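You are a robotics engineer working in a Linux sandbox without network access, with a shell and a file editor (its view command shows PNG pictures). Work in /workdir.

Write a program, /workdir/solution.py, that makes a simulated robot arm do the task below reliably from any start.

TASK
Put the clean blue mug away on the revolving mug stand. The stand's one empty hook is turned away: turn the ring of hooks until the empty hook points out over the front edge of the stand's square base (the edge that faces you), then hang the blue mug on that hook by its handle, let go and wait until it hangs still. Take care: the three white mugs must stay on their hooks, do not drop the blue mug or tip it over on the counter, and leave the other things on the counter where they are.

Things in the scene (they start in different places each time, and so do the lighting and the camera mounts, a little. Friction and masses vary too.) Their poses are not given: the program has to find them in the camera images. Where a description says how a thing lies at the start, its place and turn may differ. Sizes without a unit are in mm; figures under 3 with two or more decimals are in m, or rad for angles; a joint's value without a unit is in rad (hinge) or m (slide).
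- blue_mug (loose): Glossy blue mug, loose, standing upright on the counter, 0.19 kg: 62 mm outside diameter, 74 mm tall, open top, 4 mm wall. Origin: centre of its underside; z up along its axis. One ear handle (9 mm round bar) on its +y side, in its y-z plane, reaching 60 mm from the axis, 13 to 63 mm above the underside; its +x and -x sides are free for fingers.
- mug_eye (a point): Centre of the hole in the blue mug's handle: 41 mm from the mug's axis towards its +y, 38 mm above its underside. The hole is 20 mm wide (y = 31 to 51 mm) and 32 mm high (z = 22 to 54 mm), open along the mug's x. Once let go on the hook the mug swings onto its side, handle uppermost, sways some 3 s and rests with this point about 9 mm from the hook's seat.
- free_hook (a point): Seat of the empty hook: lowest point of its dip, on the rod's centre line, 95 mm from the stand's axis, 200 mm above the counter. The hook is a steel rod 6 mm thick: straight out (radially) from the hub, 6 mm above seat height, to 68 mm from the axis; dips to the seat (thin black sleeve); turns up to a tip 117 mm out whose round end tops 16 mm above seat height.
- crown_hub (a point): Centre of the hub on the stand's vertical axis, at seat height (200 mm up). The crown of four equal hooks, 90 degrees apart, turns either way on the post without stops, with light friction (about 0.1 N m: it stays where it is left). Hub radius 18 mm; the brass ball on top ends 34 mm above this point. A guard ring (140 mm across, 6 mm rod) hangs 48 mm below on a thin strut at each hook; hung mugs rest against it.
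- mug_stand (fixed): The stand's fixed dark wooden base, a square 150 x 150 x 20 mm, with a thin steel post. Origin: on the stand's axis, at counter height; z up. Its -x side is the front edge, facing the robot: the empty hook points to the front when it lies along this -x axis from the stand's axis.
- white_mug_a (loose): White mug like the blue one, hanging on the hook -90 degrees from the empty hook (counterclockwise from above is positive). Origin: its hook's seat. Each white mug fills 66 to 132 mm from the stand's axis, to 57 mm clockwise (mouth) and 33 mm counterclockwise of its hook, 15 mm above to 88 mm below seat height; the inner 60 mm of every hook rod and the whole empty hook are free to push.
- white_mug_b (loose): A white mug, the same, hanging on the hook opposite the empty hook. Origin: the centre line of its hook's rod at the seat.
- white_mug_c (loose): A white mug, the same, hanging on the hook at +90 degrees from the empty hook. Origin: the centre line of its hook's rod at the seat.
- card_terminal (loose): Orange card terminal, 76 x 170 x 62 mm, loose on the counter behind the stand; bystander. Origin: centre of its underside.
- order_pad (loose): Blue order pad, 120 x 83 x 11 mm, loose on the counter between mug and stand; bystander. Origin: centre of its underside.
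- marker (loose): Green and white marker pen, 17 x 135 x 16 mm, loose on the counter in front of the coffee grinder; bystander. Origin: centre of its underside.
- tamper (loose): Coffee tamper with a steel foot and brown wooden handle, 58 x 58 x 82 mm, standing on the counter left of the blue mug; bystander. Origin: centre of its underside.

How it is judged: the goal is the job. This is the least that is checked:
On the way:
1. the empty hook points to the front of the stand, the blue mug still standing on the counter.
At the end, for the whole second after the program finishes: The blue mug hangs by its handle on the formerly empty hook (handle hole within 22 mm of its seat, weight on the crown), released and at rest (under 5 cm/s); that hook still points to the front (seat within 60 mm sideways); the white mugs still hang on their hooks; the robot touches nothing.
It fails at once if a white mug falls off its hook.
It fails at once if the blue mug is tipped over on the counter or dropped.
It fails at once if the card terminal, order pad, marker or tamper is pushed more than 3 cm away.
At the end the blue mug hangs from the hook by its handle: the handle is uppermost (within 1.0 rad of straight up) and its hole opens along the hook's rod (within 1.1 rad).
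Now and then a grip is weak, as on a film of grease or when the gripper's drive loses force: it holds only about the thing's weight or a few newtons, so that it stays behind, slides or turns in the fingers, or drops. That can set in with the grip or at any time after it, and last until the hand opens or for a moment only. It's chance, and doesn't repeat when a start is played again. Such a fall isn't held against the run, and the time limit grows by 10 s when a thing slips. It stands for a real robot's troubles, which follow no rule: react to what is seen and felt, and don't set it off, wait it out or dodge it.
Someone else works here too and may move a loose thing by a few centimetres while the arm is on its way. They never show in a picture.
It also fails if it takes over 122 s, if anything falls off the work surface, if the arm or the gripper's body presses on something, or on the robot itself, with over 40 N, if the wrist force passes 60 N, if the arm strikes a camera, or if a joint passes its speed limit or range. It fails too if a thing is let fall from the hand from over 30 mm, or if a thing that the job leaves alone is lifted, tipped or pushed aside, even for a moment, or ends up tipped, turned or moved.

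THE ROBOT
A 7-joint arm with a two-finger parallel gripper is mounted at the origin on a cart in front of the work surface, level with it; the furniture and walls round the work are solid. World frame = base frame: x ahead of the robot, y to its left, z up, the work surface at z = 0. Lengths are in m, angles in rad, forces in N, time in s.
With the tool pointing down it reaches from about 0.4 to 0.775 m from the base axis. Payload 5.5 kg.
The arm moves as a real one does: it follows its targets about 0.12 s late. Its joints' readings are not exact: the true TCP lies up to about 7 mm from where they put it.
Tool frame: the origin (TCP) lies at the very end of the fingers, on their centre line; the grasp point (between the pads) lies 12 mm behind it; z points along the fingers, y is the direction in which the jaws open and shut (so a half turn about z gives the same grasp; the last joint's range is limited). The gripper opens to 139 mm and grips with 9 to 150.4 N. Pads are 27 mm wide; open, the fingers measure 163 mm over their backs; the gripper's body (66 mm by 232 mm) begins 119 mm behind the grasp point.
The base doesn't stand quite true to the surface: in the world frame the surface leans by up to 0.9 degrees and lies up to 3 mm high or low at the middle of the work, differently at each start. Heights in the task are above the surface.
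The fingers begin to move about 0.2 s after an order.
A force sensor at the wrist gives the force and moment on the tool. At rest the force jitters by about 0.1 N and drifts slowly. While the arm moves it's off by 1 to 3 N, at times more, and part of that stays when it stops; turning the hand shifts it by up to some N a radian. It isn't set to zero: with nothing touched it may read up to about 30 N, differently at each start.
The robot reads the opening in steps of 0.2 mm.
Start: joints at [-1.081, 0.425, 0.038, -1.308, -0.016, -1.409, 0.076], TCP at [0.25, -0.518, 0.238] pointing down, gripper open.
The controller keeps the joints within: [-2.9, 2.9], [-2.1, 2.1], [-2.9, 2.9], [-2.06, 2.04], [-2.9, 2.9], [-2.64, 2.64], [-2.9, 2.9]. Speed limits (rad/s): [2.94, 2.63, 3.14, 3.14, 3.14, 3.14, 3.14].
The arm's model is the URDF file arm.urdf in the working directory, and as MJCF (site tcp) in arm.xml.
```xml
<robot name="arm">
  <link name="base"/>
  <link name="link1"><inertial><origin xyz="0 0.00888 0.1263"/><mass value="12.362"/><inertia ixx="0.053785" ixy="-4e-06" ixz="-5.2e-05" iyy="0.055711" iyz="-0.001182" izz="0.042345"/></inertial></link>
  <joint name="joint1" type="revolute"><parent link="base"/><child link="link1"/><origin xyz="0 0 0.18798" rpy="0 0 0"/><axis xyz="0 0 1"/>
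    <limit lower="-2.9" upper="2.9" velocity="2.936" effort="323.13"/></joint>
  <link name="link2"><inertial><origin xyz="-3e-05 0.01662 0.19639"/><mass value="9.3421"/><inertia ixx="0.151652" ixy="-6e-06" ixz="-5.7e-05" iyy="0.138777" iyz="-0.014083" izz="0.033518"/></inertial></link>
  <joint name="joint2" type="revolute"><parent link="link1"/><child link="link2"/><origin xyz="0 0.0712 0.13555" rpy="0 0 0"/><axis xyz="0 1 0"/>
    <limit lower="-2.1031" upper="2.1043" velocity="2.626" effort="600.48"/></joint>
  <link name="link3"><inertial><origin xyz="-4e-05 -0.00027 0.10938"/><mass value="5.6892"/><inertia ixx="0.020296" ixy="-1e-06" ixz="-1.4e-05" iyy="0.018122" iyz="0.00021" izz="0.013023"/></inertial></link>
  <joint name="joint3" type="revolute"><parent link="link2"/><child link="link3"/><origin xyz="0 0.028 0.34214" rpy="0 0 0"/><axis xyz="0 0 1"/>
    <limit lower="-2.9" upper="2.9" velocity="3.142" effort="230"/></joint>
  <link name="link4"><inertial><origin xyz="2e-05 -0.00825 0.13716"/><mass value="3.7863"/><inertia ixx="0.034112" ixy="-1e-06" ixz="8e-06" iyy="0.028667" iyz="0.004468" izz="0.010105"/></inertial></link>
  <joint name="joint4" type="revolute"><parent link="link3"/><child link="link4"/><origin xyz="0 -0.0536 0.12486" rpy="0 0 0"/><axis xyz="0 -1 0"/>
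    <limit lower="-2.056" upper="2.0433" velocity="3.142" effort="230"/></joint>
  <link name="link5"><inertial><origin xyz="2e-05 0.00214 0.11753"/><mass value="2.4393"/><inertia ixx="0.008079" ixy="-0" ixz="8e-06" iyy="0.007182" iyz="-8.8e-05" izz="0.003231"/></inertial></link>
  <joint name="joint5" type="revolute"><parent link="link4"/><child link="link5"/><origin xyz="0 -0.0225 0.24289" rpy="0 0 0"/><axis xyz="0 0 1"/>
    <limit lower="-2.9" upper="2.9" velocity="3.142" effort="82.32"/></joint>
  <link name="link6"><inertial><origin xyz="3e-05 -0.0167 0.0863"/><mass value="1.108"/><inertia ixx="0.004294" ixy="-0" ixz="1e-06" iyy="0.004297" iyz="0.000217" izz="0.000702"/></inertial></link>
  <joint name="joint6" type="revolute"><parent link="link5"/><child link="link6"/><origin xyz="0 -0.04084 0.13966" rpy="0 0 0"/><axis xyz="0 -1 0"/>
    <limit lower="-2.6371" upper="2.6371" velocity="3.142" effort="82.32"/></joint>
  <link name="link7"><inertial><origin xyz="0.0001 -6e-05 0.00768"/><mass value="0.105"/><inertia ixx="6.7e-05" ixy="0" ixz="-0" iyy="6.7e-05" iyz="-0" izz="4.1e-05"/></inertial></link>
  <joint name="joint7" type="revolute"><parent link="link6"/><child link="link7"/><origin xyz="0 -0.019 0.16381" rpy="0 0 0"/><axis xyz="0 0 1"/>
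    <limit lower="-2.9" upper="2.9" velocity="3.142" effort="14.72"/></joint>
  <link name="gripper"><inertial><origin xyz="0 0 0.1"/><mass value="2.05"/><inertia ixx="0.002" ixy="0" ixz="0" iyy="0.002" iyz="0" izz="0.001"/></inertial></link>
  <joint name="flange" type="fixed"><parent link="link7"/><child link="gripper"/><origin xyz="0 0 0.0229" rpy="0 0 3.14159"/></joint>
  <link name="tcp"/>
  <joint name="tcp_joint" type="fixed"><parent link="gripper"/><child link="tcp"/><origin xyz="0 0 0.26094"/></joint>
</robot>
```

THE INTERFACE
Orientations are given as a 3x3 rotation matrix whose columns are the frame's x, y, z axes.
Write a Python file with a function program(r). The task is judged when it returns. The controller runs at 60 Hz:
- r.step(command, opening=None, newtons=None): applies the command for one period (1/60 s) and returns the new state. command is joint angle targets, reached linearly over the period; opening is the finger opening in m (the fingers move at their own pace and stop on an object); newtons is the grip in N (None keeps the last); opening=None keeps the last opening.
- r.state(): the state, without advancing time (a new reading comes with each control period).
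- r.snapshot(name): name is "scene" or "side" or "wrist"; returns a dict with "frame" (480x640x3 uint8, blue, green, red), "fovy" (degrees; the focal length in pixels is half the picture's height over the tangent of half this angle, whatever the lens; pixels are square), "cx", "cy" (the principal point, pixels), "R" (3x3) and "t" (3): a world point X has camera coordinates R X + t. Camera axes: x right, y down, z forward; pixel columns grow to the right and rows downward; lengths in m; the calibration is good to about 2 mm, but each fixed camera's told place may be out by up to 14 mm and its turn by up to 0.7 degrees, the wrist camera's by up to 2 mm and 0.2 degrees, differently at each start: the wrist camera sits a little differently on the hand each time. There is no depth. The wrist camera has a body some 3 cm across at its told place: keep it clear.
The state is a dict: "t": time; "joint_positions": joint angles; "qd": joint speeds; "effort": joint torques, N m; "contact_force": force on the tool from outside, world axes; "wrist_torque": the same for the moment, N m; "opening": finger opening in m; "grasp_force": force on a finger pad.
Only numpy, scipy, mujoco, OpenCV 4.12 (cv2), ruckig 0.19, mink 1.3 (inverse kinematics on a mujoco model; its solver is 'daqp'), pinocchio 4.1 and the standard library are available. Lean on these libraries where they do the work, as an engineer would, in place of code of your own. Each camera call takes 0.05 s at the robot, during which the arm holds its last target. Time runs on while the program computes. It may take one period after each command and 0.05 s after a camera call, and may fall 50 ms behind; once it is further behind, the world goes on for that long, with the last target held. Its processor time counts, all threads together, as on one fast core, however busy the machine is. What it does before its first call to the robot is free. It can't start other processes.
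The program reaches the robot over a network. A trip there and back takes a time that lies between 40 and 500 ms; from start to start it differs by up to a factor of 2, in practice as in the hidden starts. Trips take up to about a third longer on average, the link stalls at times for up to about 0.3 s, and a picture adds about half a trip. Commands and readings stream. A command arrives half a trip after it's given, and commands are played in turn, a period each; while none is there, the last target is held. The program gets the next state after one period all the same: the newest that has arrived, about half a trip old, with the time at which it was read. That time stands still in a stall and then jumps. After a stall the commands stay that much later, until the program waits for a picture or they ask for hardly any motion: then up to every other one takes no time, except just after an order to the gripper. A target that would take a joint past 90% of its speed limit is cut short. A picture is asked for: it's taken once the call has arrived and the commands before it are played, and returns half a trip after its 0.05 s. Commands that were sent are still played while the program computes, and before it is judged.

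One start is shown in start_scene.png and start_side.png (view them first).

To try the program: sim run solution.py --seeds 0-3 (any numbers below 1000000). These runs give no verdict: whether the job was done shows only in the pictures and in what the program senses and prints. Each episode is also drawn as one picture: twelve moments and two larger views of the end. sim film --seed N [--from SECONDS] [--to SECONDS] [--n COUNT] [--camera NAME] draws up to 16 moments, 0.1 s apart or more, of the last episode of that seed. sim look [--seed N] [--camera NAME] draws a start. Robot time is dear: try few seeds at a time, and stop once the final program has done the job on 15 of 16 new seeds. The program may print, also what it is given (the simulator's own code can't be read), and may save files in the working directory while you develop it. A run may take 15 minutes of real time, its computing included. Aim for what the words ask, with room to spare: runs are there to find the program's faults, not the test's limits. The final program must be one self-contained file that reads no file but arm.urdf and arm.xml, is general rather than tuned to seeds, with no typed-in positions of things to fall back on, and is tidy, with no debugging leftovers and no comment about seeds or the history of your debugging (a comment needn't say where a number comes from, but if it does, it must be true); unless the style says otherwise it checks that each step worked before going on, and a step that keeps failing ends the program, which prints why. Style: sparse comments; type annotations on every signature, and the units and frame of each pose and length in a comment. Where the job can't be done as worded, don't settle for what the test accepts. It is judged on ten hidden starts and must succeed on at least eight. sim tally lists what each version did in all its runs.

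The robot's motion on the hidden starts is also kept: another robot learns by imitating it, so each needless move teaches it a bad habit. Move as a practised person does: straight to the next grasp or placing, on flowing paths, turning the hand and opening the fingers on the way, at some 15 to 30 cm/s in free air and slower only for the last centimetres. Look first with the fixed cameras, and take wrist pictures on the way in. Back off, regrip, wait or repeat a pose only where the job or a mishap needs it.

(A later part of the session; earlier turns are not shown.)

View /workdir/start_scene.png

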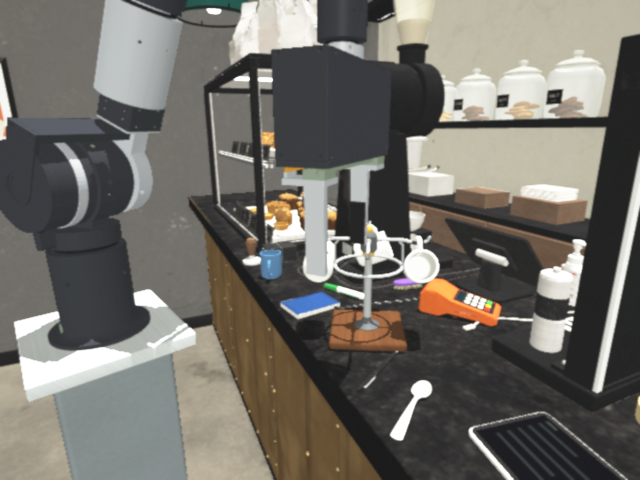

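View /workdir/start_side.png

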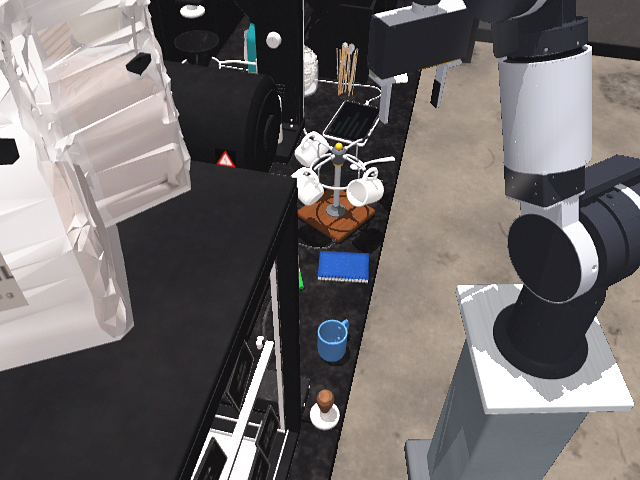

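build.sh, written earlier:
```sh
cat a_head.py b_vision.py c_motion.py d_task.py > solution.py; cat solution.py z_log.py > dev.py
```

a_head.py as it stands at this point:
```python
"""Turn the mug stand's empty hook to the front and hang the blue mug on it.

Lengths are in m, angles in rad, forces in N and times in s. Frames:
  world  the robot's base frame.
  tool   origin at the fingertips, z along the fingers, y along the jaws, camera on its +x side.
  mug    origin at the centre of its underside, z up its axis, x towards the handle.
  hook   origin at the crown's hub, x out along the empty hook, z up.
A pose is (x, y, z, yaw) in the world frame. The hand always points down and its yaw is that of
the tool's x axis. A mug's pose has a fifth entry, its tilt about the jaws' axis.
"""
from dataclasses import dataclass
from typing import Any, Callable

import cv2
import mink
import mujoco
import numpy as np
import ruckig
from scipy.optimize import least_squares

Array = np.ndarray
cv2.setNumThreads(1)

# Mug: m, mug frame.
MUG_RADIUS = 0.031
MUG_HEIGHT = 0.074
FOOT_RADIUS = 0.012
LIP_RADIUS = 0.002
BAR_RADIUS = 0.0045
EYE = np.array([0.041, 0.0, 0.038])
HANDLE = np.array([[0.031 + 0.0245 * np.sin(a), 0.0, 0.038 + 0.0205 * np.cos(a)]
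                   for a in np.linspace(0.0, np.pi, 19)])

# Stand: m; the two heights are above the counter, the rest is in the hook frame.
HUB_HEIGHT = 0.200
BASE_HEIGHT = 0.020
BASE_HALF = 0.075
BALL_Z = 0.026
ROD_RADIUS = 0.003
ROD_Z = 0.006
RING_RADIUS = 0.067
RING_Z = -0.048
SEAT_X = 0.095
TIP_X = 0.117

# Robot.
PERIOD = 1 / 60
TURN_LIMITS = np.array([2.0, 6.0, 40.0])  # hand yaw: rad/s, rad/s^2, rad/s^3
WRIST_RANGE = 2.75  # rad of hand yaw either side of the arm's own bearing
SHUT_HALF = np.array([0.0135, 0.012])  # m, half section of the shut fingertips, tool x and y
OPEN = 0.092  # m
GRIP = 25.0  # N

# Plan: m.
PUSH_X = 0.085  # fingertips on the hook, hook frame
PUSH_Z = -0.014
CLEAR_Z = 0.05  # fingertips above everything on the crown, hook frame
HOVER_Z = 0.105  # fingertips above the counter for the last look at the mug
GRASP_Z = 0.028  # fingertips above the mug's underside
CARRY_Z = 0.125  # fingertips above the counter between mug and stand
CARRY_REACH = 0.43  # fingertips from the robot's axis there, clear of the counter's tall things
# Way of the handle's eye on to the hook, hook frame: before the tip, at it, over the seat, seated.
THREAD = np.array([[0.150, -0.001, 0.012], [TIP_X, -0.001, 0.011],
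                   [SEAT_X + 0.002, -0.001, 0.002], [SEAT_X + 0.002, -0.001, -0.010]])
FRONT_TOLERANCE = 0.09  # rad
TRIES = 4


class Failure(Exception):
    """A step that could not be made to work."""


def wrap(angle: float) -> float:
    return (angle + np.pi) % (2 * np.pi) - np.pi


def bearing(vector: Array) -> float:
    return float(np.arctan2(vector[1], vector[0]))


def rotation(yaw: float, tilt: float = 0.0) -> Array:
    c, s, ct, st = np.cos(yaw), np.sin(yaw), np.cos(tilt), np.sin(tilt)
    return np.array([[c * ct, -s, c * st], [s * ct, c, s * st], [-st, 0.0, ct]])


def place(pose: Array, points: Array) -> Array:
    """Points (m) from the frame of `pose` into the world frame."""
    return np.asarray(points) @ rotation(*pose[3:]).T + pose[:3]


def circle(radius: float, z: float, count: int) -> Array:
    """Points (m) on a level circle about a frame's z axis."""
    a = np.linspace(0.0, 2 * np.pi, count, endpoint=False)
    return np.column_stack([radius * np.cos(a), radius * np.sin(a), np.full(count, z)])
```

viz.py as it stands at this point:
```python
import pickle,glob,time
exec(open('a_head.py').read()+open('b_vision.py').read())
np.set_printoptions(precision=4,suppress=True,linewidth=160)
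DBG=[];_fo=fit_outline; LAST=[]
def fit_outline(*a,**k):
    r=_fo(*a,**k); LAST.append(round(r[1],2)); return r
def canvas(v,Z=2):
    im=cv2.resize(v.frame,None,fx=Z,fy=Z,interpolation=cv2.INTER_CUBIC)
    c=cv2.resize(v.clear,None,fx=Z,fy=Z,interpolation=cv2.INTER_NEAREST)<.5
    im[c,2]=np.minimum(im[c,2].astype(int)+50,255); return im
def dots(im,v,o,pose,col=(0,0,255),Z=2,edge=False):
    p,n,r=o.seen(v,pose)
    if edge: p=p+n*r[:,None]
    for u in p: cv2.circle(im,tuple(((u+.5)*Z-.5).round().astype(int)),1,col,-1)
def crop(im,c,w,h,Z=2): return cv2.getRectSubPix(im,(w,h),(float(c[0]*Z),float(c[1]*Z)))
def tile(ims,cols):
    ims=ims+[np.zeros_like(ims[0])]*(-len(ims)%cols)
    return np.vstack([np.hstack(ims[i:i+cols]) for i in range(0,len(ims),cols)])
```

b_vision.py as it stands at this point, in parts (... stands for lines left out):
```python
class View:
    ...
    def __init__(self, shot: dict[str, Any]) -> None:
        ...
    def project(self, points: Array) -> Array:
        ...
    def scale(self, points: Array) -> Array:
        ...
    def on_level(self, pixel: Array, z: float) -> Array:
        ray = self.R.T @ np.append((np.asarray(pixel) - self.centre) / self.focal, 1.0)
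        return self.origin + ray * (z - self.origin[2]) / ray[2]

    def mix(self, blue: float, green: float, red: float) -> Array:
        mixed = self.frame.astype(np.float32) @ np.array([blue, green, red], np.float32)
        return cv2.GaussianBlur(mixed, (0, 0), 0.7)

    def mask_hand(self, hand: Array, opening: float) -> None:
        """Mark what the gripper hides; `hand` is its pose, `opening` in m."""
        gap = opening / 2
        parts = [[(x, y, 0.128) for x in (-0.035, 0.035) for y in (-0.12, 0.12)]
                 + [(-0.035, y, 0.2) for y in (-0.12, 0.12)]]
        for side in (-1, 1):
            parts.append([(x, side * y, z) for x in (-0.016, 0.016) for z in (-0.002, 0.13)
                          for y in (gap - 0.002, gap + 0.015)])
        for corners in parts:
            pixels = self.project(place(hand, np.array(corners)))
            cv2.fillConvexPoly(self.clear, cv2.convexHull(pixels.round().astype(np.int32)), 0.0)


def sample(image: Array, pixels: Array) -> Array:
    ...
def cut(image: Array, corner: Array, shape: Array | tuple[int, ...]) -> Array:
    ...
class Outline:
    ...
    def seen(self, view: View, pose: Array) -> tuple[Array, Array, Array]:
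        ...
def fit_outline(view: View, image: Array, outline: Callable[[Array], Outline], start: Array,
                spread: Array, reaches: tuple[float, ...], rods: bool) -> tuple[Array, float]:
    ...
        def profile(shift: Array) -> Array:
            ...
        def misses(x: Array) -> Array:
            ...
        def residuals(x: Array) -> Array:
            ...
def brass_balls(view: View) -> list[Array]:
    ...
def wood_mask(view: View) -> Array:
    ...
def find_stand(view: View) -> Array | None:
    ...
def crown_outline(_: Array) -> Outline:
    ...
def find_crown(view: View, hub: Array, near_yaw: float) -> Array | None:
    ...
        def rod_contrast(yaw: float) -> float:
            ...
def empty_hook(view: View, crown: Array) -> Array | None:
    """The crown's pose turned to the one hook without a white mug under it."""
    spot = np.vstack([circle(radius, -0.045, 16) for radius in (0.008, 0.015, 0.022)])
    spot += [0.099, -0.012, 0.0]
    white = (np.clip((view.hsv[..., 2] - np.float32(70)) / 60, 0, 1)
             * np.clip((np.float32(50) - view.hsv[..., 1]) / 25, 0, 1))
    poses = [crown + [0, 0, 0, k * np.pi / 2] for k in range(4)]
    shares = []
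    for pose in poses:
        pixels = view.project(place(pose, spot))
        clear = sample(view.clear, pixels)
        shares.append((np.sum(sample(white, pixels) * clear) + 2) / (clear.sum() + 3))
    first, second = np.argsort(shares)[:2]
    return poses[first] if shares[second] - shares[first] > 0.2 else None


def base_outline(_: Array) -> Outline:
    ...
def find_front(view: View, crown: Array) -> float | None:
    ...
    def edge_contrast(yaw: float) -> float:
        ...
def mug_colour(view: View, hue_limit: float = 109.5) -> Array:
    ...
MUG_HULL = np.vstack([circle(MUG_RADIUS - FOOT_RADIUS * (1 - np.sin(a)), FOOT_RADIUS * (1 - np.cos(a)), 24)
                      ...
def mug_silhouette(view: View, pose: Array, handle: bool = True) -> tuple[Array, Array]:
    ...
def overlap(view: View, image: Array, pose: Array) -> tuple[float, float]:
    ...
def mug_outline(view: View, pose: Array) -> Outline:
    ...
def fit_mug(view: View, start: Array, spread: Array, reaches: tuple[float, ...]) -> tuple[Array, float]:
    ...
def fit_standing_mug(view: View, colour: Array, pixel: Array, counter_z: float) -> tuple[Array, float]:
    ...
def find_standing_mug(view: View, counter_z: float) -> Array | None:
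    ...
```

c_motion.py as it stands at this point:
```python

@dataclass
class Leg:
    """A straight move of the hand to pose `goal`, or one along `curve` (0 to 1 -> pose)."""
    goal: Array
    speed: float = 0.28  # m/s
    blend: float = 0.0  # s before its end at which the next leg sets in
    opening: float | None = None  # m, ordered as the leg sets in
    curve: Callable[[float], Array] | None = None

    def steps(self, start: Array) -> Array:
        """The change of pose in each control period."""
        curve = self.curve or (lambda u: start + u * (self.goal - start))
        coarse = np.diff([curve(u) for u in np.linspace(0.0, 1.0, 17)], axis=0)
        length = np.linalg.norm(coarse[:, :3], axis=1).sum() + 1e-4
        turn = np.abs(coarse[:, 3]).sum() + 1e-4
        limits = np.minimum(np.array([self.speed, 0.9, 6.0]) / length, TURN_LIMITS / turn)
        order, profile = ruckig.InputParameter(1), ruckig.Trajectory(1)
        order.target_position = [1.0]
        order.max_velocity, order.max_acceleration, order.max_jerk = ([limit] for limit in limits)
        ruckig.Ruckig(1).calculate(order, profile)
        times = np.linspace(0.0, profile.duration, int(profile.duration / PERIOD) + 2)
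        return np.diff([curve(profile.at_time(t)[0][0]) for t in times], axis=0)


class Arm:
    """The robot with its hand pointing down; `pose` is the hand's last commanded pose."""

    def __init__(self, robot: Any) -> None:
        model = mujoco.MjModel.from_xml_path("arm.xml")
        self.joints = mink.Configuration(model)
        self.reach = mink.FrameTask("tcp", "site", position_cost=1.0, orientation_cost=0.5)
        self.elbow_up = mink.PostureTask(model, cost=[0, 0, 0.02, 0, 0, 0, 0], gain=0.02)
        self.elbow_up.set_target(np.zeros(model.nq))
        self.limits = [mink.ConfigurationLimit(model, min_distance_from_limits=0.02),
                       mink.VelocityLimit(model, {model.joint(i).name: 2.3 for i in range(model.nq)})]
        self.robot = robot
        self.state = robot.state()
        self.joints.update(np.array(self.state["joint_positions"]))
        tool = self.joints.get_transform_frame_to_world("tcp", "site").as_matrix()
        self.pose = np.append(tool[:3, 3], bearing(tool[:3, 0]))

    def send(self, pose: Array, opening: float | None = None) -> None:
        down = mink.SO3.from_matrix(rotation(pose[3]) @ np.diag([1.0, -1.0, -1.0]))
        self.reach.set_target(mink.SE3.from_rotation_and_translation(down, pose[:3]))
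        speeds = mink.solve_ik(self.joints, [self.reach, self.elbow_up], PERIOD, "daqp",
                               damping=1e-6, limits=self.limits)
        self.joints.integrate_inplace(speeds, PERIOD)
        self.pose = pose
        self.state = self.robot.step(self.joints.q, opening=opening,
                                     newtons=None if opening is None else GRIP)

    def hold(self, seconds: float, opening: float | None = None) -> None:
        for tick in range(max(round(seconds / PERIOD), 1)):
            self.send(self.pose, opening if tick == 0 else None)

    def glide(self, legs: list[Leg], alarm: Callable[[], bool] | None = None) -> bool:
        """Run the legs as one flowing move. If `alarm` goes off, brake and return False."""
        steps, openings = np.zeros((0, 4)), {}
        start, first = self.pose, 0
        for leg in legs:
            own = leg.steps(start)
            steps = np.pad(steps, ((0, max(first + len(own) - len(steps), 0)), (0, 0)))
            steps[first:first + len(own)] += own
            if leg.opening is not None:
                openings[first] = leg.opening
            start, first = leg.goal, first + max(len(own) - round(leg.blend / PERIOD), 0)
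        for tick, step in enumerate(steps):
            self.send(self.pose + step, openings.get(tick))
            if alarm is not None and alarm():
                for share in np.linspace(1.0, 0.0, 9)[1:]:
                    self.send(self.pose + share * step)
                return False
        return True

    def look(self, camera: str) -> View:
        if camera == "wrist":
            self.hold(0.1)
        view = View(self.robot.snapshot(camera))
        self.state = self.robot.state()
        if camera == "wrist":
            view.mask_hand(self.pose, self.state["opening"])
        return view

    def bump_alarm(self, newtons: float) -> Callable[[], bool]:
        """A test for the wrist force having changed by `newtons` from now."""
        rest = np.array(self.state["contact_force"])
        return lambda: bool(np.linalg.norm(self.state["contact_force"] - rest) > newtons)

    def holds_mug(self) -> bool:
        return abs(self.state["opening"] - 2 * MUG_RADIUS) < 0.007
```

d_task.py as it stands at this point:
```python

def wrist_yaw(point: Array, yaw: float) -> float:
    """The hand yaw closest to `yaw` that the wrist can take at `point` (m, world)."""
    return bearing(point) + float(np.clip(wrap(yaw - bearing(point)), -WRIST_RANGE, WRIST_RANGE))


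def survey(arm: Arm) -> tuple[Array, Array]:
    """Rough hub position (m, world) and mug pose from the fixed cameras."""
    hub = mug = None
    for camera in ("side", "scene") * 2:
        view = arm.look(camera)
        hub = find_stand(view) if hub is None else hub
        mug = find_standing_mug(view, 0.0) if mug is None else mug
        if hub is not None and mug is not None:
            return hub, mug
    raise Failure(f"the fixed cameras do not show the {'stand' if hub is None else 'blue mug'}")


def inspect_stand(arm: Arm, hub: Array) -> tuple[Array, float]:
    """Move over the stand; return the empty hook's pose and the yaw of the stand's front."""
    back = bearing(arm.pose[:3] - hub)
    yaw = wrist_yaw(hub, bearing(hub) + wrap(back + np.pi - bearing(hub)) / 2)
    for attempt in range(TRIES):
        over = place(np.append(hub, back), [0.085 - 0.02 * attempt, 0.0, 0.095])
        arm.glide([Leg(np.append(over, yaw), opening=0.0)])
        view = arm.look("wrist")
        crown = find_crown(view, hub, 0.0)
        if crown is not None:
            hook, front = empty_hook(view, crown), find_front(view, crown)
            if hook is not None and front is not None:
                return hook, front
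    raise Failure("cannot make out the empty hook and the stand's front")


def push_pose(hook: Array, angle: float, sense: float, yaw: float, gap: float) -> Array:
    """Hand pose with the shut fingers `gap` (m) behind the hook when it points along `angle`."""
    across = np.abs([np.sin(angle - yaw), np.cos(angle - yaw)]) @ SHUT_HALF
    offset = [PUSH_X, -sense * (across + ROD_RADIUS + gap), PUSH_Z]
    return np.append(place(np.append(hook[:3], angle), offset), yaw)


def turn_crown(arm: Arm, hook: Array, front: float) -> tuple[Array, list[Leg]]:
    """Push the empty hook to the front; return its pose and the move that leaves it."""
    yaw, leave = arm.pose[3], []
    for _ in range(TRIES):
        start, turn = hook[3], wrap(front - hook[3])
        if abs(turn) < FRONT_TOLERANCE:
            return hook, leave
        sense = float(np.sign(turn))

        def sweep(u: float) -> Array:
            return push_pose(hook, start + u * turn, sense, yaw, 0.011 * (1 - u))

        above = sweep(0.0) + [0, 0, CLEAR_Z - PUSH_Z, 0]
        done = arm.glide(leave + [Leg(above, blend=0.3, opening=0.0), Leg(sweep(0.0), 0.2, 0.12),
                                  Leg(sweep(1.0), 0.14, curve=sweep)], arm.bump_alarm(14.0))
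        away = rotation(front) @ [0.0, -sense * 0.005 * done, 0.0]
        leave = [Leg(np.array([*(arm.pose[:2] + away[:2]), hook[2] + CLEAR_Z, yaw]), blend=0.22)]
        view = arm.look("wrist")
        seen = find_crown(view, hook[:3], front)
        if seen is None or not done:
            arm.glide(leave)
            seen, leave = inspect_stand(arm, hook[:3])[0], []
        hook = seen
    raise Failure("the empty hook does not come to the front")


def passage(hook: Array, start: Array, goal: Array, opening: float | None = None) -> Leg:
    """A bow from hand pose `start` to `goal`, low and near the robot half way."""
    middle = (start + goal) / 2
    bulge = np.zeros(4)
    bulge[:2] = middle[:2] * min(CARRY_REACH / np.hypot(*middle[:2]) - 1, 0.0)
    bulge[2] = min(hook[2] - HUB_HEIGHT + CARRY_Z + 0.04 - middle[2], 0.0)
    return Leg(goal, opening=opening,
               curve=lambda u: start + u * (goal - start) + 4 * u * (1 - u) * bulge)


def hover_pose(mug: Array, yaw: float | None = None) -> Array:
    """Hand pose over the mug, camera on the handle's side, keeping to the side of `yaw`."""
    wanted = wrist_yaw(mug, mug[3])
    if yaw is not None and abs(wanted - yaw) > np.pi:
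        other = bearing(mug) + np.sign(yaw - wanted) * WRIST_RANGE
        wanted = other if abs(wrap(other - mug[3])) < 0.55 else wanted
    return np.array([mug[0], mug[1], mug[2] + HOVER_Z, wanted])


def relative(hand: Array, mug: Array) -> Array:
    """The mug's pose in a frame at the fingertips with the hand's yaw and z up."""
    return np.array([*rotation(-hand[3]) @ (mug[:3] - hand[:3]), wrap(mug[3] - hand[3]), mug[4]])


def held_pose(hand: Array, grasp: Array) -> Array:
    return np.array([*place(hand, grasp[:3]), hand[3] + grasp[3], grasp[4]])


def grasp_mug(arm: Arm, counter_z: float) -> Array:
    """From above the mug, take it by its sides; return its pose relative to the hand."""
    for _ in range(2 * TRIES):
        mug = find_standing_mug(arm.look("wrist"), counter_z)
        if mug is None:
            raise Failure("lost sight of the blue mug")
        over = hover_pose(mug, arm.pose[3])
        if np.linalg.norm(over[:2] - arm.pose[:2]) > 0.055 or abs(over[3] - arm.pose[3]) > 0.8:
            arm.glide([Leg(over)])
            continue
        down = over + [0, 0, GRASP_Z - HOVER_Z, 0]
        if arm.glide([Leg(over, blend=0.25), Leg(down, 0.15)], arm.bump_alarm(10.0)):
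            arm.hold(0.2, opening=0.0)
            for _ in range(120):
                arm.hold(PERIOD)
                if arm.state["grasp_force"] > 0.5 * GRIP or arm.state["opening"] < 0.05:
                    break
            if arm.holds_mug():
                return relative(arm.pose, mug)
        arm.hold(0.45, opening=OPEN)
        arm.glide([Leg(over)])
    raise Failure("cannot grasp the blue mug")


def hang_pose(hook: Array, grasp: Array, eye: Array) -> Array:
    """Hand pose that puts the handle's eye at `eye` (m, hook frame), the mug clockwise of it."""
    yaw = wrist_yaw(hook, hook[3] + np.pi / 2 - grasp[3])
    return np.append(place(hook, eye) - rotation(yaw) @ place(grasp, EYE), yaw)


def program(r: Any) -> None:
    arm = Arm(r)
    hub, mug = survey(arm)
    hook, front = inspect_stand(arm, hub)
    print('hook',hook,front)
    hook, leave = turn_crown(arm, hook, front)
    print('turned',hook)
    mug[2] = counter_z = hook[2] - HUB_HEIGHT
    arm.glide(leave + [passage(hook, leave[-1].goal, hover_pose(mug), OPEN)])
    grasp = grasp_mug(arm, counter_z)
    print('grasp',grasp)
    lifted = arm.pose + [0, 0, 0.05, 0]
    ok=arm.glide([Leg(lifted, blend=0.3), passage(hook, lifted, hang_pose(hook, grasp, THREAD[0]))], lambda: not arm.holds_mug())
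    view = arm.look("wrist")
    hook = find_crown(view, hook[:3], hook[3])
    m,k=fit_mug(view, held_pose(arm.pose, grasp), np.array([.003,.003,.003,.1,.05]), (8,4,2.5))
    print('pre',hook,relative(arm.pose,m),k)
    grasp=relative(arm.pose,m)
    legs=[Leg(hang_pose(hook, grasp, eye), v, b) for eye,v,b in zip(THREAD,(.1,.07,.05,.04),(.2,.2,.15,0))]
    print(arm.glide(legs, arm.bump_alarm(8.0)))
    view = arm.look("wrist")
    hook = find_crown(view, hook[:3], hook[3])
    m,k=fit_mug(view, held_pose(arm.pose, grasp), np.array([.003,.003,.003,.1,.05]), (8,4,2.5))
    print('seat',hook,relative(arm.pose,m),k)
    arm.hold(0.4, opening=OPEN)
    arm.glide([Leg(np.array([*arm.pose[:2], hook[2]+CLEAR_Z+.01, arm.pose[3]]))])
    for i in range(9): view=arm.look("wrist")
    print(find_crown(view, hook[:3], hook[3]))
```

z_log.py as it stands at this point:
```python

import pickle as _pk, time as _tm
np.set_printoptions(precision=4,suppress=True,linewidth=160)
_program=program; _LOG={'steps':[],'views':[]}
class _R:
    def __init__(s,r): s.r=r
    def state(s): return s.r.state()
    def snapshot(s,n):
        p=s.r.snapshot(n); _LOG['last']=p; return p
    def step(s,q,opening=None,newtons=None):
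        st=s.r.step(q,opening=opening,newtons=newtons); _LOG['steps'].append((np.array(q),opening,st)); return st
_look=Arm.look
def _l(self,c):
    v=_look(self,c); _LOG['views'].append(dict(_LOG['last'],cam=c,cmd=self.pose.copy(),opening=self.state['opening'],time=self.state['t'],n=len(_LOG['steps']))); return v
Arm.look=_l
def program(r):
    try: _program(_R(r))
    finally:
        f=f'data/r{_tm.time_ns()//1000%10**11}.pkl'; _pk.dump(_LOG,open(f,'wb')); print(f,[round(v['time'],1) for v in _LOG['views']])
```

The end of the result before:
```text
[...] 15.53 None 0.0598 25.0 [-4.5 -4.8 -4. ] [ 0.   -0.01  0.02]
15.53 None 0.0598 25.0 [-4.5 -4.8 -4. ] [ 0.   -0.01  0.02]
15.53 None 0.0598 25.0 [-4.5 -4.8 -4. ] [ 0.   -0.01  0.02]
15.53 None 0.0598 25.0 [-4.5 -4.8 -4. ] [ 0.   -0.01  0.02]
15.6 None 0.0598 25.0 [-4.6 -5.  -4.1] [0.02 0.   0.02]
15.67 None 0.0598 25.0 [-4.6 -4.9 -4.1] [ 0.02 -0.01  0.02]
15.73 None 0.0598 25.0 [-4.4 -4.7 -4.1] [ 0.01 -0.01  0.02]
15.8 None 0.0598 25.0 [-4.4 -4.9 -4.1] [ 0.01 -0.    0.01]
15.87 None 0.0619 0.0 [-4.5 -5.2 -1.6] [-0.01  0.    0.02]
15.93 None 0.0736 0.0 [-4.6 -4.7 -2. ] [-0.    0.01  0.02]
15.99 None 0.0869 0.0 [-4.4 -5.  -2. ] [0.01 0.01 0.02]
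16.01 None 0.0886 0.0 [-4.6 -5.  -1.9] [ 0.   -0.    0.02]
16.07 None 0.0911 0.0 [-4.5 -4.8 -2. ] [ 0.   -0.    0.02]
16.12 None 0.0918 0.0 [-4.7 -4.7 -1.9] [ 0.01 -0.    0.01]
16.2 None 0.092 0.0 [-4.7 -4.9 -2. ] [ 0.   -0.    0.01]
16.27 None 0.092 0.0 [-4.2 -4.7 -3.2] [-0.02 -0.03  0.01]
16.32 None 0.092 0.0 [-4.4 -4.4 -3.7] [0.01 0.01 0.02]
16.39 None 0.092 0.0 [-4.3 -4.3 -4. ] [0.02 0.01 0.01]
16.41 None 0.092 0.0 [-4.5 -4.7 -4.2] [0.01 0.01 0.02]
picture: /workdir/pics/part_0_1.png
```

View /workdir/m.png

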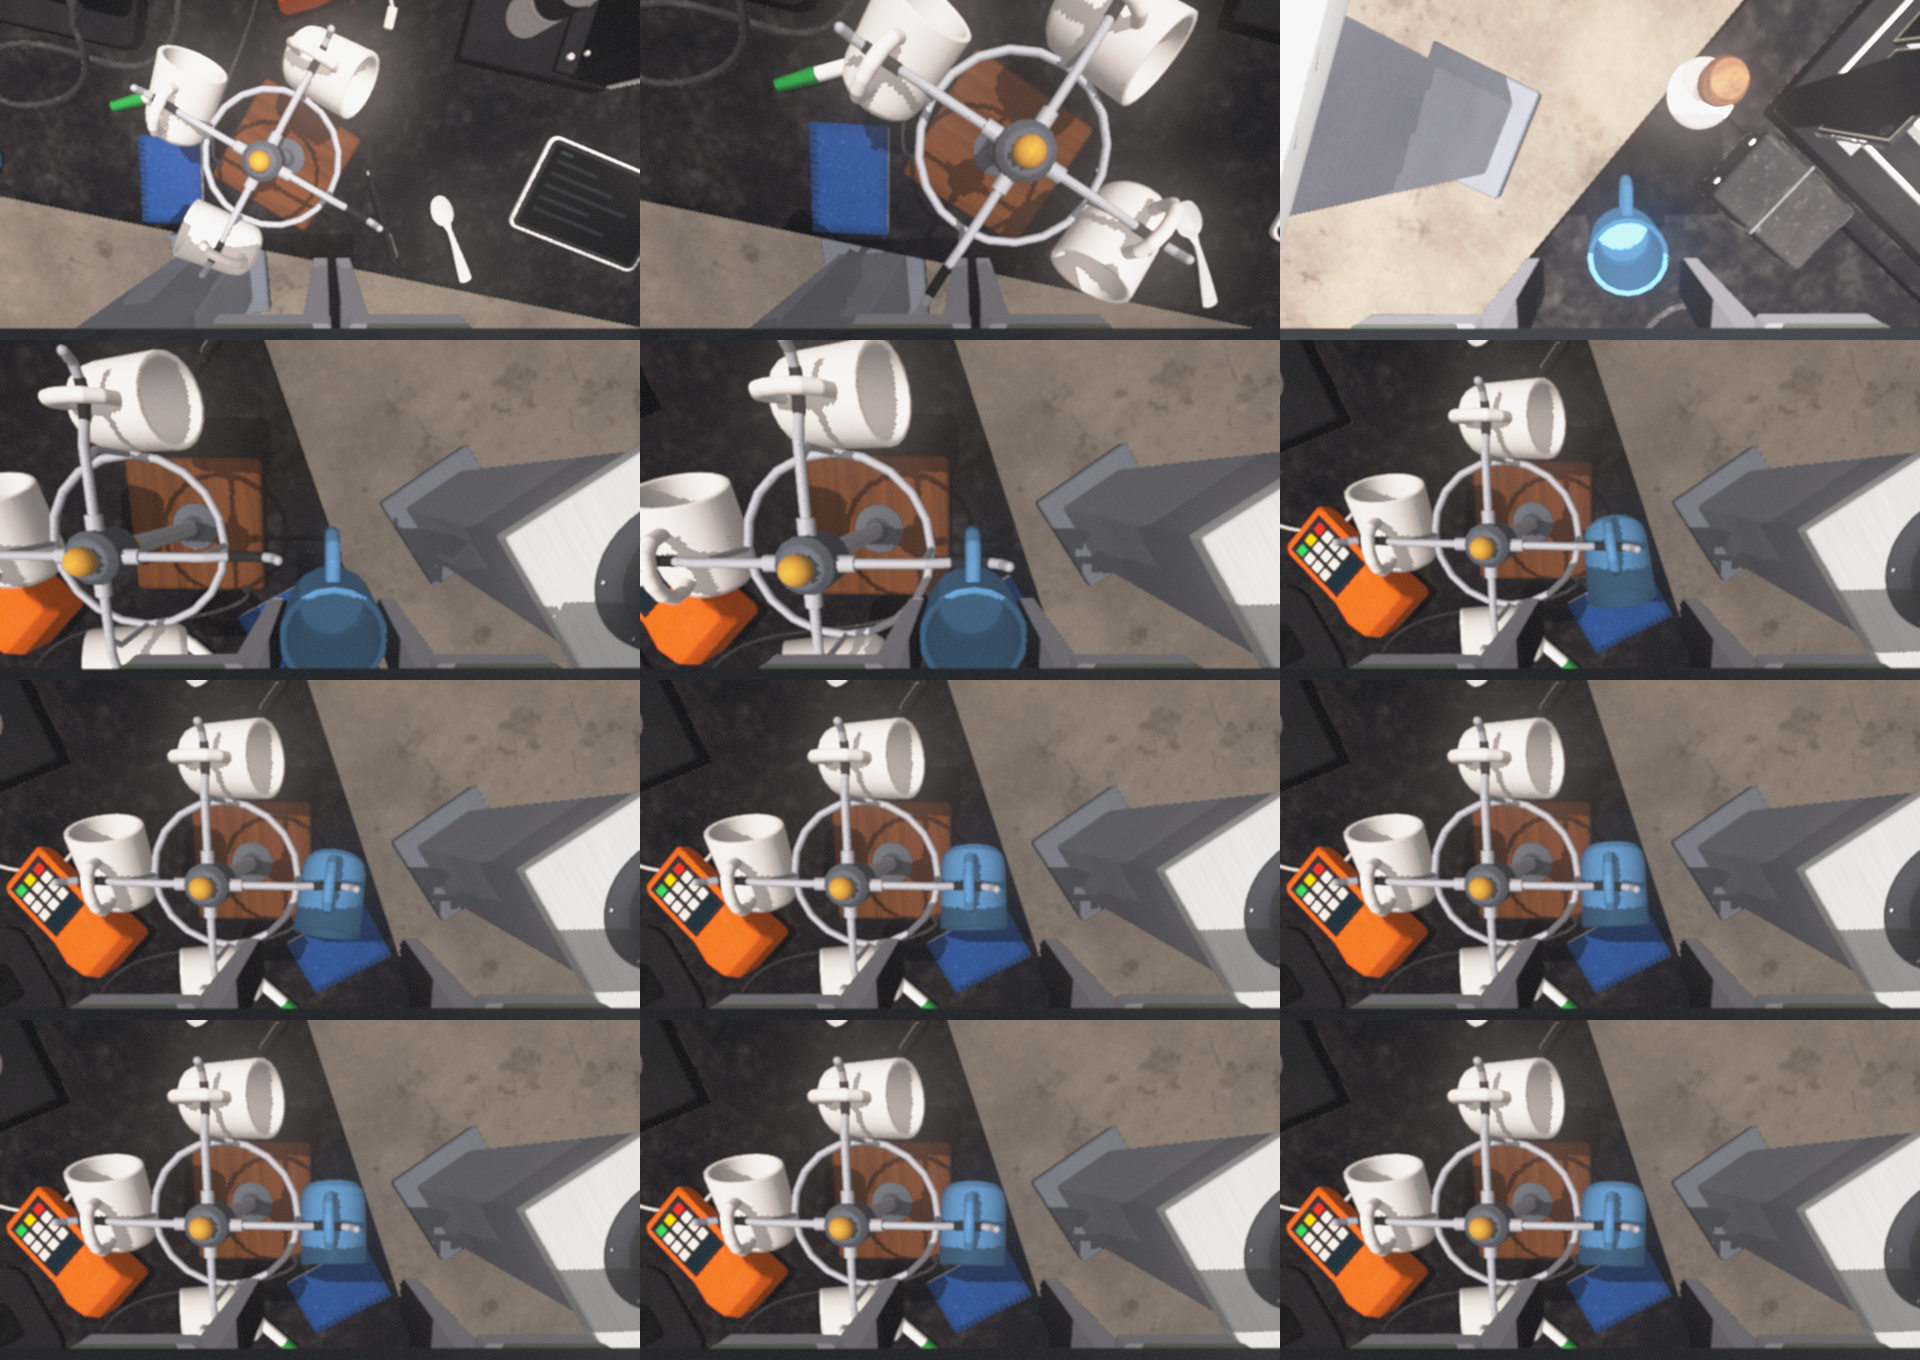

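```bash
cd /workdir; python - <<'E'
import re
s=open('a_head.py').read()
s=re.sub(r"CARRY_Z = .*\nCARRY_REACH = .*\n","LIFT = 0.06\nCLEAR_X = 0.162  # beyond the hook's tip, hook frame\n",s)
s=s.replace("[[0.150, -0.001, 0.012]","[[CLEAR_X, -0.001, 0.012]").replace("-0.001, -0.010]","-0.001, -0.012]").replace("OPEN = 0.092","OPEN = 0.100")
s=s.replace("FRONT_TOLERANCE","HUNG_CENTRE = np.array([0.099, -0.012, -0.048])  # middle of a hanging mug's body, hook frame\nFRONT_TOLERANCE",1)
open('a_head.py','w').write(s)

s=open('b_vision.py').read()
s=s.replace('''    def mask_hand(self, hand: Array, opening: float) -> None:
        """Mark what the gripper hides; `hand` is its pose, `opening` in m."""
        gap = opening / 2
''','''    def mask_hand(self, hand: Array, opening: float | None) -> None:
        """Mark what the gripper at pose `hand` hides: its body and, if `opening` (m) is given, its fingers."""
''').replace('''        for side in (-1, 1):
            parts.append([(x, side * y, z) for x in (-0.016, 0.016) for z in (-0.002, 0.13)
                          for y in (gap - 0.002, gap + 0.015)])
''','''        for side in () if opening is None else (-1, 1):
            parts.append([(x, side * (opening / 2 + y), z) for x in (-0.016, 0.016)
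                          for y in (-0.002, 0.015) for z in (-0.002, 0.13)])
''')
s=s.replace('''    spot = np.vstack([circle(radius, -0.045, 16) for radius in (0.008, 0.015, 0.022)])
    spot += [0.099, -0.012, 0.0]
''','''    spot = HUNG_CENTRE + np.vstack([circle(radius, 0.0, 16) for radius in (0.008, 0.015, 0.022)])
''')
s+='''
def find_held_mug(view: View, expected: Array) -> Array | None:
    """Pose of the mug in the hand, where it may have slid or tilted away from `expected`."""
    spread = np.array([0.006, 0.006, 0.008, 0.1, 0.1])
    pose, matched = fit_mug(view, expected, spread, (8, 4, 2.5))
    if matched < 0.85 or np.linalg.norm(pose[:3] - expected[:3]) > 0.005:
        colour = mug_colour(view) - 0.2
        pivot = np.array([0.0, 0.0, 0.7 * MUG_HEIGHT])
        guesses = []
        for tilt in expected[4] + np.linspace(-0.6, 0.6, 7):
            for drop in np.linspace(-0.01, 0.04, 6):
                for shift in (-0.008, 0.0, 0.008):
                    offset = rotation(expected[3]) @ [shift, 0.0, -drop] - rotation(expected[3], tilt) @ pivot
                    guesses.append(np.array([*(place(expected, pivot) + offset), expected[3], tilt]))
        guesses.sort(key=lambda guess: -overlap(view, colour, guess)[0])
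        fits = [fit_mug(view, guess, spread, (8, 4, 2.5)) for guess in guesses[:5]]
        pose, matched = max(fits + [(pose, matched)], key=lambda fit: fit[1])
    return pose if matched > 0.55 else None


def find_hanging_mug(view: View, hook: Array) -> Array | None:
    """Pose of the blue mug if it hangs on its side under `hook`."""
    middle = np.array([0.0, 0.0, MUG_HEIGHT / 2])
    fits = []
    for skew in (-0.3, 0.0, 0.3):
        angles = hook[3] + np.pi / 2 + skew, -np.pi / 2
        start = np.array([*(place(hook, HUNG_CENTRE) - rotation(*angles) @ middle), *angles])
        fits.append(fit_mug(view, start, np.array([0.01, 0.01, 0.01, 0.2, 0.2]), (12, 6, 3)))
    pose, matched = max(fits, key=lambda fit: fit[1])
    total, area = overlap(view, mug_colour(view), pose)
    near = np.linalg.norm(place(pose, middle) - place(hook, HUNG_CENTRE)) < 0.025
    return pose if near and matched > 0.4 and total > 0.4 * area else None

'''
open('b_vision.py','w').write(s)

s=open('c_motion.py').read()
s=s.replace("orientation_cost=0.5)","orientation_cost=0.06)").replace("[0, 0, 0.02, 0","[0, 0, 0.005, 0").replace("damping=1e-6","damping=1e-7")
s=s.replace("        self.reach = mink","        self.readings = mink.Configuration(model)\n        # Position comes first: at the inner edge of its reach the hand leans a little.\n        self.reach = mink")
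s=s.replace('''view.mask_hand(self.pose, self.state["opening"])''','''view.mask_hand(self.pose, None if self.holds_mug() else self.state["opening"])''')
a=s.index("    def bump_alarm")
s=s[:a]+'''    def tool_force(self) -> Array:
        """Wrist force (N) in the tool frame, where the sensor's offset stays put."""
        self.readings.update(np.array(self.state["joint_positions"]))
        tool = self.readings.get_transform_frame_to_world("tcp", "site")
        return tool.rotation().as_matrix().T @ self.state["contact_force"]

    def bump_alarm(self, newtons: float) -> Callable[[], bool]:
        """A test for the wrist force having changed by `newtons` from now."""
        rest = self.tool_force()
        return lambda: bool(np.linalg.norm(self.tool_force() - rest) > newtons)

    def holds_mug(self) -> bool:
        return abs(self.state["opening"] - 2 * MUG_RADIUS) < 0.008

'''
open('c_motion.py','w').write(s)

s=open('d_task.py').read()
a=s.index("def turn_crown"); b=s.index("def hover_pose")
s=s[:a]+'''def rise(arm: Arm, hook: Array) -> Leg:
    """Straight up until the fingertips are above everything on the crown."""
    goal = arm.pose.copy()
    goal[2] = max(goal[2], hook[2] + CLEAR_Z)
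    return Leg(goal, blend=0.2)


def turn_crown(arm: Arm, hook: Array, front: float) -> Array:
    """Push the empty hook round to yaw `front` with the shut fingers; return its pose."""
    yaw = arm.pose[3]
    for attempt in range(TRIES):
        start, turn = hook[3], wrap(front - hook[3])

        def sweep(u: float) -> Array:
            return push_pose(hook, start + u * turn, np.sign(turn), yaw, 0.011 * (1 - u))

        legs = [Leg(sweep(0.0) + [0, 0, CLEAR_Z - PUSH_Z, 0], blend=0.3), Leg(sweep(0.0), 0.2, 0.12),
                Leg(sweep(1.0), 0.15, curve=sweep)]
        done = arm.glide([rise(arm, hook)] + legs if attempt else legs, arm.bump_alarm(14.0))
        seen = find_crown(arm.look("wrist"), hook[:3], front) if done else None
        if seen is None:
            arm.glide([rise(arm, hook)])
            seen = inspect_stand(arm, hook[:3])[0]
        hook = seen
        if abs(wrap(front - hook[3])) < FRONT_TOLERANCE:
            return hook
    raise Failure("the empty hook does not come to the front")


def in_frame(pose: Array, point: Array) -> Array:
    """A point (m) from the world frame into the frame of `pose`."""
    return (point[:3] - pose[:3]) @ rotation(*pose[3:])


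def leave_stand(arm: Arm, hook: Array) -> list[Leg]:
    """Out along the empty hook until the fingers are past its tip, if they are not already."""
    x, y, z = in_frame(hook, arm.pose)
    if x >= CLEAR_X - 0.01 or abs(y) > CLEAR_X:
        return []
    return [Leg(np.append(place(hook, [CLEAR_X, y, z]), arm.pose[3]), blend=0.35)]


'''+s[b:]
s=s.replace("np.array([*rotation(-hand[3]) @ (mug[:3] - hand[:3]), wrap","np.array([*in_frame(hand, mug), wrap")
s=s[:s.index("def program")]+'''def carry(arm: Arm, hook: Array, grasp: Array) -> bool:
    """Lift the mug and bring its handle before the hook's tip; False if it is lost on the way."""
    legs = [Leg(arm.pose + [0, 0, LIFT, 0], blend=0.3), Leg(hang_pose(hook, grasp, THREAD[0]))]
    return arm.glide(legs, lambda: not arm.holds_mug())


def look_at_hook(arm: Arm, hook: Array, grasp: Array) -> tuple[Array, Array]:
    """The hook's pose and the mug's pose in the hand, both from one wrist picture."""
    for _ in range(TRIES):
        view = arm.look("wrist")
        if not arm.holds_mug():
            return hook, grasp
        seen, mug = find_crown(view, hook[:3], hook[3]), find_held_mug(view, held_pose(arm.pose, grasp))
        if seen is not None and mug is not None:
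            return seen, relative(arm.pose, mug)
    raise Failure("cannot make out the hook and the handle")


def thread(arm: Arm, hook: Array, grasp: Array) -> Array:
    """Slip the handle over the hook and set it in the seat, or stop if the mug leaves the hand.

    Returns the hook's pose.
    """
    for _ in range(TRIES):
        hook, grasp = look_at_hook(arm, hook, grasp)
        if not arm.holds_mug():
            return hook
        way = [hang_pose(hook, grasp, eye) for eye in THREAD]
        legs = [Leg(way[1], 0.1, 0.22), Leg(way[2], 0.06, 0.15), Leg(way[3], 0.04)]
        if np.linalg.norm(way[0][:3] - arm.pose[:3]) > 0.008:
            legs.insert(0, Leg(way[0], blend=0.25))
        bumped = arm.bump_alarm(8.0)
        arm.glide(legs, lambda: bumped() or not arm.holds_mug())
        hook, grasp = look_at_hook(arm, hook, grasp)
        miss = in_frame(hook, place(held_pose(arm.pose, grasp), EYE)) - [SEAT_X, 0.0, -0.005]
        print('miss',miss,grasp,hook)
        if not arm.holds_mug() or np.all(np.abs(miss) < [0.012, 0.009, 0.015]):
            return hook
        print("The handle is not on the hook: backing out for another try.")
        back = way[1::-1] if in_frame(hook, arm.pose)[0] < TIP_X else way[:1]
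        arm.glide([Leg(pose, 0.08, 0.15) for pose in back])
    raise Failure("cannot get the handle on to the hook")


def let_go(arm: Arm, hook: Array) -> bool:
    """Open, rise clear and wait for the mug to hang still; False if it is not on the hook."""
    arm.hold(0.35, opening=OPEN)
    arm.glide([rise(arm, hook)])
    arm.hold(1.7)
    before, misses = None, 0
    for _ in range(20):
        view = arm.look("wrist")
        mug = find_hanging_mug(view, hook)
        if mug is None:
            misses += 1
            if misses == 3:
                return False
            continue
        outline = view.project(place(mug, MUG_HULL))
        print('hung',in_frame(hook,place(mug,EYE)),relative(hook,mug), None if before is None else np.abs(outline - before).max())
        if before is not None and np.abs(outline - before).max() < 2.0:
            return True
        before = outline
    raise Failure("the mug does not stop swinging")


def find_lost_mug(arm: Arm, counter_z: float) -> Array:
    """Pose of the mug after it has left the hand unasked."""
    for camera in ("wrist", "side", "scene"):
        mug = find_standing_mug(arm.look(camera), counter_z)
        if mug is not None:
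            return mug
    raise Failure("the blue mug has slipped and is not standing on the counter")


def put_mug_away(arm: Arm) -> None:
    hub, mug = survey(arm)
    hook, front = inspect_stand(arm, hub)
    hook = turn_crown(arm, hook, front)
    mug[2] = counter_z = hook[2] - HUB_HEIGHT
    print('turned',hook,front,mug)
    for _ in range(TRIES):
        arm.glide(leave_stand(arm, hook) + [Leg(hover_pose(mug), opening=OPEN)])
        grasp = grasp_mug(arm, counter_z)
        if carry(arm, hook, grasp):
            hook = thread(arm, hook, grasp)
            if let_go(arm, hook):
                return
        print("The mug has slipped out of the hand: fetching it again.")
        arm.hold(PERIOD, opening=OPEN)
        mug = find_lost_mug(arm, counter_z)
    raise Failure("the blue mug keeps slipping out of the hand")


def program(r: Any) -> None:
    try:
        put_mug_away(Arm(r))
    except Failure as reason:
        print(f"Stopped: {reason}.")
    else:
        print("The blue mug hangs still on the front hook.")
'''
open('d_task.py','w').write(s)
E
cat >> z_log.py <<'E'
_fo=fit_outline
def fit_outline(*a,**k):
    r=_fo(*a,**k); _LOG.setdefault('m',{}).setdefault(len(_LOG['views'])-1,[]).append(round(r[1],2)); return r
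_p2=program
def program(r):
    try: _p2(r)
    finally: print(_LOG.get('m'))
E
sh build.sh; sim run dev.py --seeds 2-5
```

```text
seed 2: ran (21.27 s, 0.12 s of it while the program computed)
  peaks (forces smoothed over 0.04 s; joint_speed as a share of its limit): {'wrist_N': 4.13, 'joint_speed': 0.56}; upsets: ['blue_mug was moved 19 mm at 6.6 s']
  printed:
    turned [ 0.4482 -0.4373  0.1976  2.2805] 2.2686572382731156 [ 0.4527 -0.0833 -0.0024 -1.2734 -0.    ]
    miss [ 0.0018 -0.0004 -0.0056] [-0.003  -0.0012 -0.0337 -0.0044  0.0457] [ 0.4518 -0.434   0.1974  2.277 ]
    hung [ 0.0996  0.0029 -0.0035] [ 0.0968  0.0292 -0.0528  1.6763 -1.3157] None
    hung [ 0.1016 -0.0018 -0.0065] [ 0.1025  0.0308 -0.052   1.5429 -1.4461] 7.459274115130597
    hung [ 0.101  -0.0041 -0.0056] [ 0.1024  0.0318 -0.0484  1.533  -1.5209] 3.2199088364989166
    hung [ 0.1004 -0.0048 -0.0053] [ 0.1016  0.0314 -0.0479  1.5359 -1.5284] 0.8852401045031684
    The blue mug hangs still on the front hook.
    data/r14861442386.pkl [0.4, 2.2, 5.0, 7.6, 11.8, 14.3, 17.7, 18.4, 19.0, 19.8]
    {0: [0.95, 0.94], 1: [0.86, 0.56], 2: [0.72], 3: [0.83, 0.88], 4: [0.65, 0.97, 0.97, 0.84, 0.97, 0.72, 0.43], 5: [0.6, 0.61, 0.94], 6: [0.32, 0.69, 0.86], 7: [0.8, 0.75, 0.76], 8: [0.69, 0.65, 0.58], 9: [0.67, 0.72, 0.64]}
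seed 3: ran (18.6 s, 0.36 s of it while the program computed)
  peaks (forces smoothed over 0.04 s; joint_speed as a share of its limit): {'wrist_N': 4.21, 'joint_speed': 0.63}; upsets: ['blue_mug was moved 25 mm at 6.5 s']
  printed:
    turned [ 0.4217 -0.4232  0.1983  2.4252] 2.4216588328310507 [ 0.436   0.0516 -0.0017 -2.0962  0.    ]
    Stopped: cannot make out the hook and the handle.
    data/r14851936306.pkl [0.4, 2.0, 4.8, 7.9, 12.4, 14.7, 15.6, 16.3, 17.0]
    {0: [0.96, 0.96], 1: [0.74, 0.54], 2: [0.62], 3: [0.89, 0.91], 4: [0.7, 0.85, 0.85, 0.78, 0.84, 0.81, 0.69], 5: [0.58, 0.57, 0.83, 0.83, 0.83, 0.86, 0.45, 0.58], 6: [0.58, 0.57, 0.82, 0.82, 0.9, 0.9, 0.5, 0.44], 7: [0.58, 0.57, 0.87], 8: [0.58, 0.58, 0.84, 0.84, 0.86, 0.82, 0.52, 0.51]}
seed 4: ran (21.42 s, 0.05 s of it while the program computed)
  peaks (forces smoothed over 0.04 s; joint_speed as a share of its limit): {'wrist_N': 4.12, 'joint_speed': 0.57}
  printed:
    turned [ 0.4654 -0.4051  0.2035  2.2899] 2.2706137905446147 [ 0.4457 -0.0698  0.0035  1.7441  0.    ]
    miss [ 0.0021 -0.001  -0.0083] [-0.0011 -0.0009 -0.0266  0.0007  0.0374] [ 0.4661 -0.4038  0.2034  2.2758]
    hung [ 0.1017 -0.0047 -0.0113] [ 0.0988  0.0318 -0.0535  1.6525 -1.5367] None
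    hung [ 0.1012 -0.0046 -0.0097] [ 0.1018  0.0323 -0.0517  1.555  -1.5447] 4.675971053096646
    hung [ 0.1015 -0.0051 -0.0095] [ 0.1036  0.0317 -0.0516  1.5139 -1.5433] 2.1392466791405127
    hung [ 0.1013 -0.005  -0.0067] [ 0.1036  0.0317 -0.0488  1.5078 -1.5414] 0.9244181516590118
    The blue mug hangs still on the front hook.
    data/r14859268669.pkl [0.3, 2.0, 4.9, 7.3, 12.6, 14.7, 18.1, 18.6, 19.4, 19.9]
    {0: [0.91, 0.89], 1: [0.9, 0.61], 2: [0.84], 3: [0.86, 0.86], 4: [0.77, 0.93], 5: [0.25, 0.77, 0.87], 6: [0.56, 0.68, 0.62], 7: [0.68, 0.74, 0.43], 8: [0.66, 0.67, 0.38], 9: [0.61, 0.67, 0.65]}
seed 5: ran (21.3 s, 0.21 s of it while the program computed)
  peaks (forces smoothed over 0.04 s; joint_speed as a share of its limit): {'wrist_N': 3.94, 'joint_speed': 0.57}
  printed:
    turned [ 0.4587 -0.3908  0.1968  2.318 ] 2.3268745923394856 [ 0.4498 -0.0621 -0.0032  1.8131  0.    ]
    miss [ 0.0013 -0.0008 -0.0045] [-0.0009 -0.0011 -0.0275 -0.0031  0.0303] [ 0.4568 -0.389   0.1963  2.3191]
    hung [ 0.1036 -0.0188 -0.0288] [ 0.0998  0.0261 -0.062   1.6567 -1.7583] None
    hung [ 0.1011 -0.0096 -0.0185] [ 0.1028  0.0303 -0.0577  1.5301 -1.6194] 10.600065465731348
    hung [ 0.1011 -0.0093 -0.015 ] [ 0.1044  0.03   -0.0546  1.4881 -1.607 ] 2.4192217593494547
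    hung [ 0.1011 -0.0118 -0.0171] [ 0.1056  0.0291 -0.0549  1.4596 -1.6504] 2.8122676276790344
    hung [ 0.1008 -0.0116 -0.0174] [ 0.1054  0.029  -0.0555  1.4576 -1.6428] 0.3845223157724149
    The blue mug hangs still on the front hook.
    data/r14858254071.pkl [0.5, 2.1, 4.6, 7.0, 12.2, 14.3, 17.7, 18.2, 18.8, 19.3, 19.8]
    {0: [0.93, 0.94], 1: [0.89, 0.62], 2: [0.73], 3: [0.89, 0.87], 4: [0.72, 0.84, 0.72, 0.8, 0.84, 0.8, 0.8], 5: [0.7, 0.83, 0.83, 0.88, 0.81, 0.72, 0.52], 6: [0.65, 0.64, 0.68], 7: [0.59, 0.63, 0.33], 8: [0.68, 0.67, 0.6], 9: [0.62, 0.58, 0.39], 10: [0.63, 0.59, 0.58]}
seed 2 drawn, picture: /workdir/pics/film_9_2.png
seed 3 drawn, picture: /workdir/pics/film_9_3.png
seed 4 drawn, picture: /workdir/pics/film_9_4.png
seed 5 drawn, picture: /workdir/pics/film_9_5.png
4 run
```

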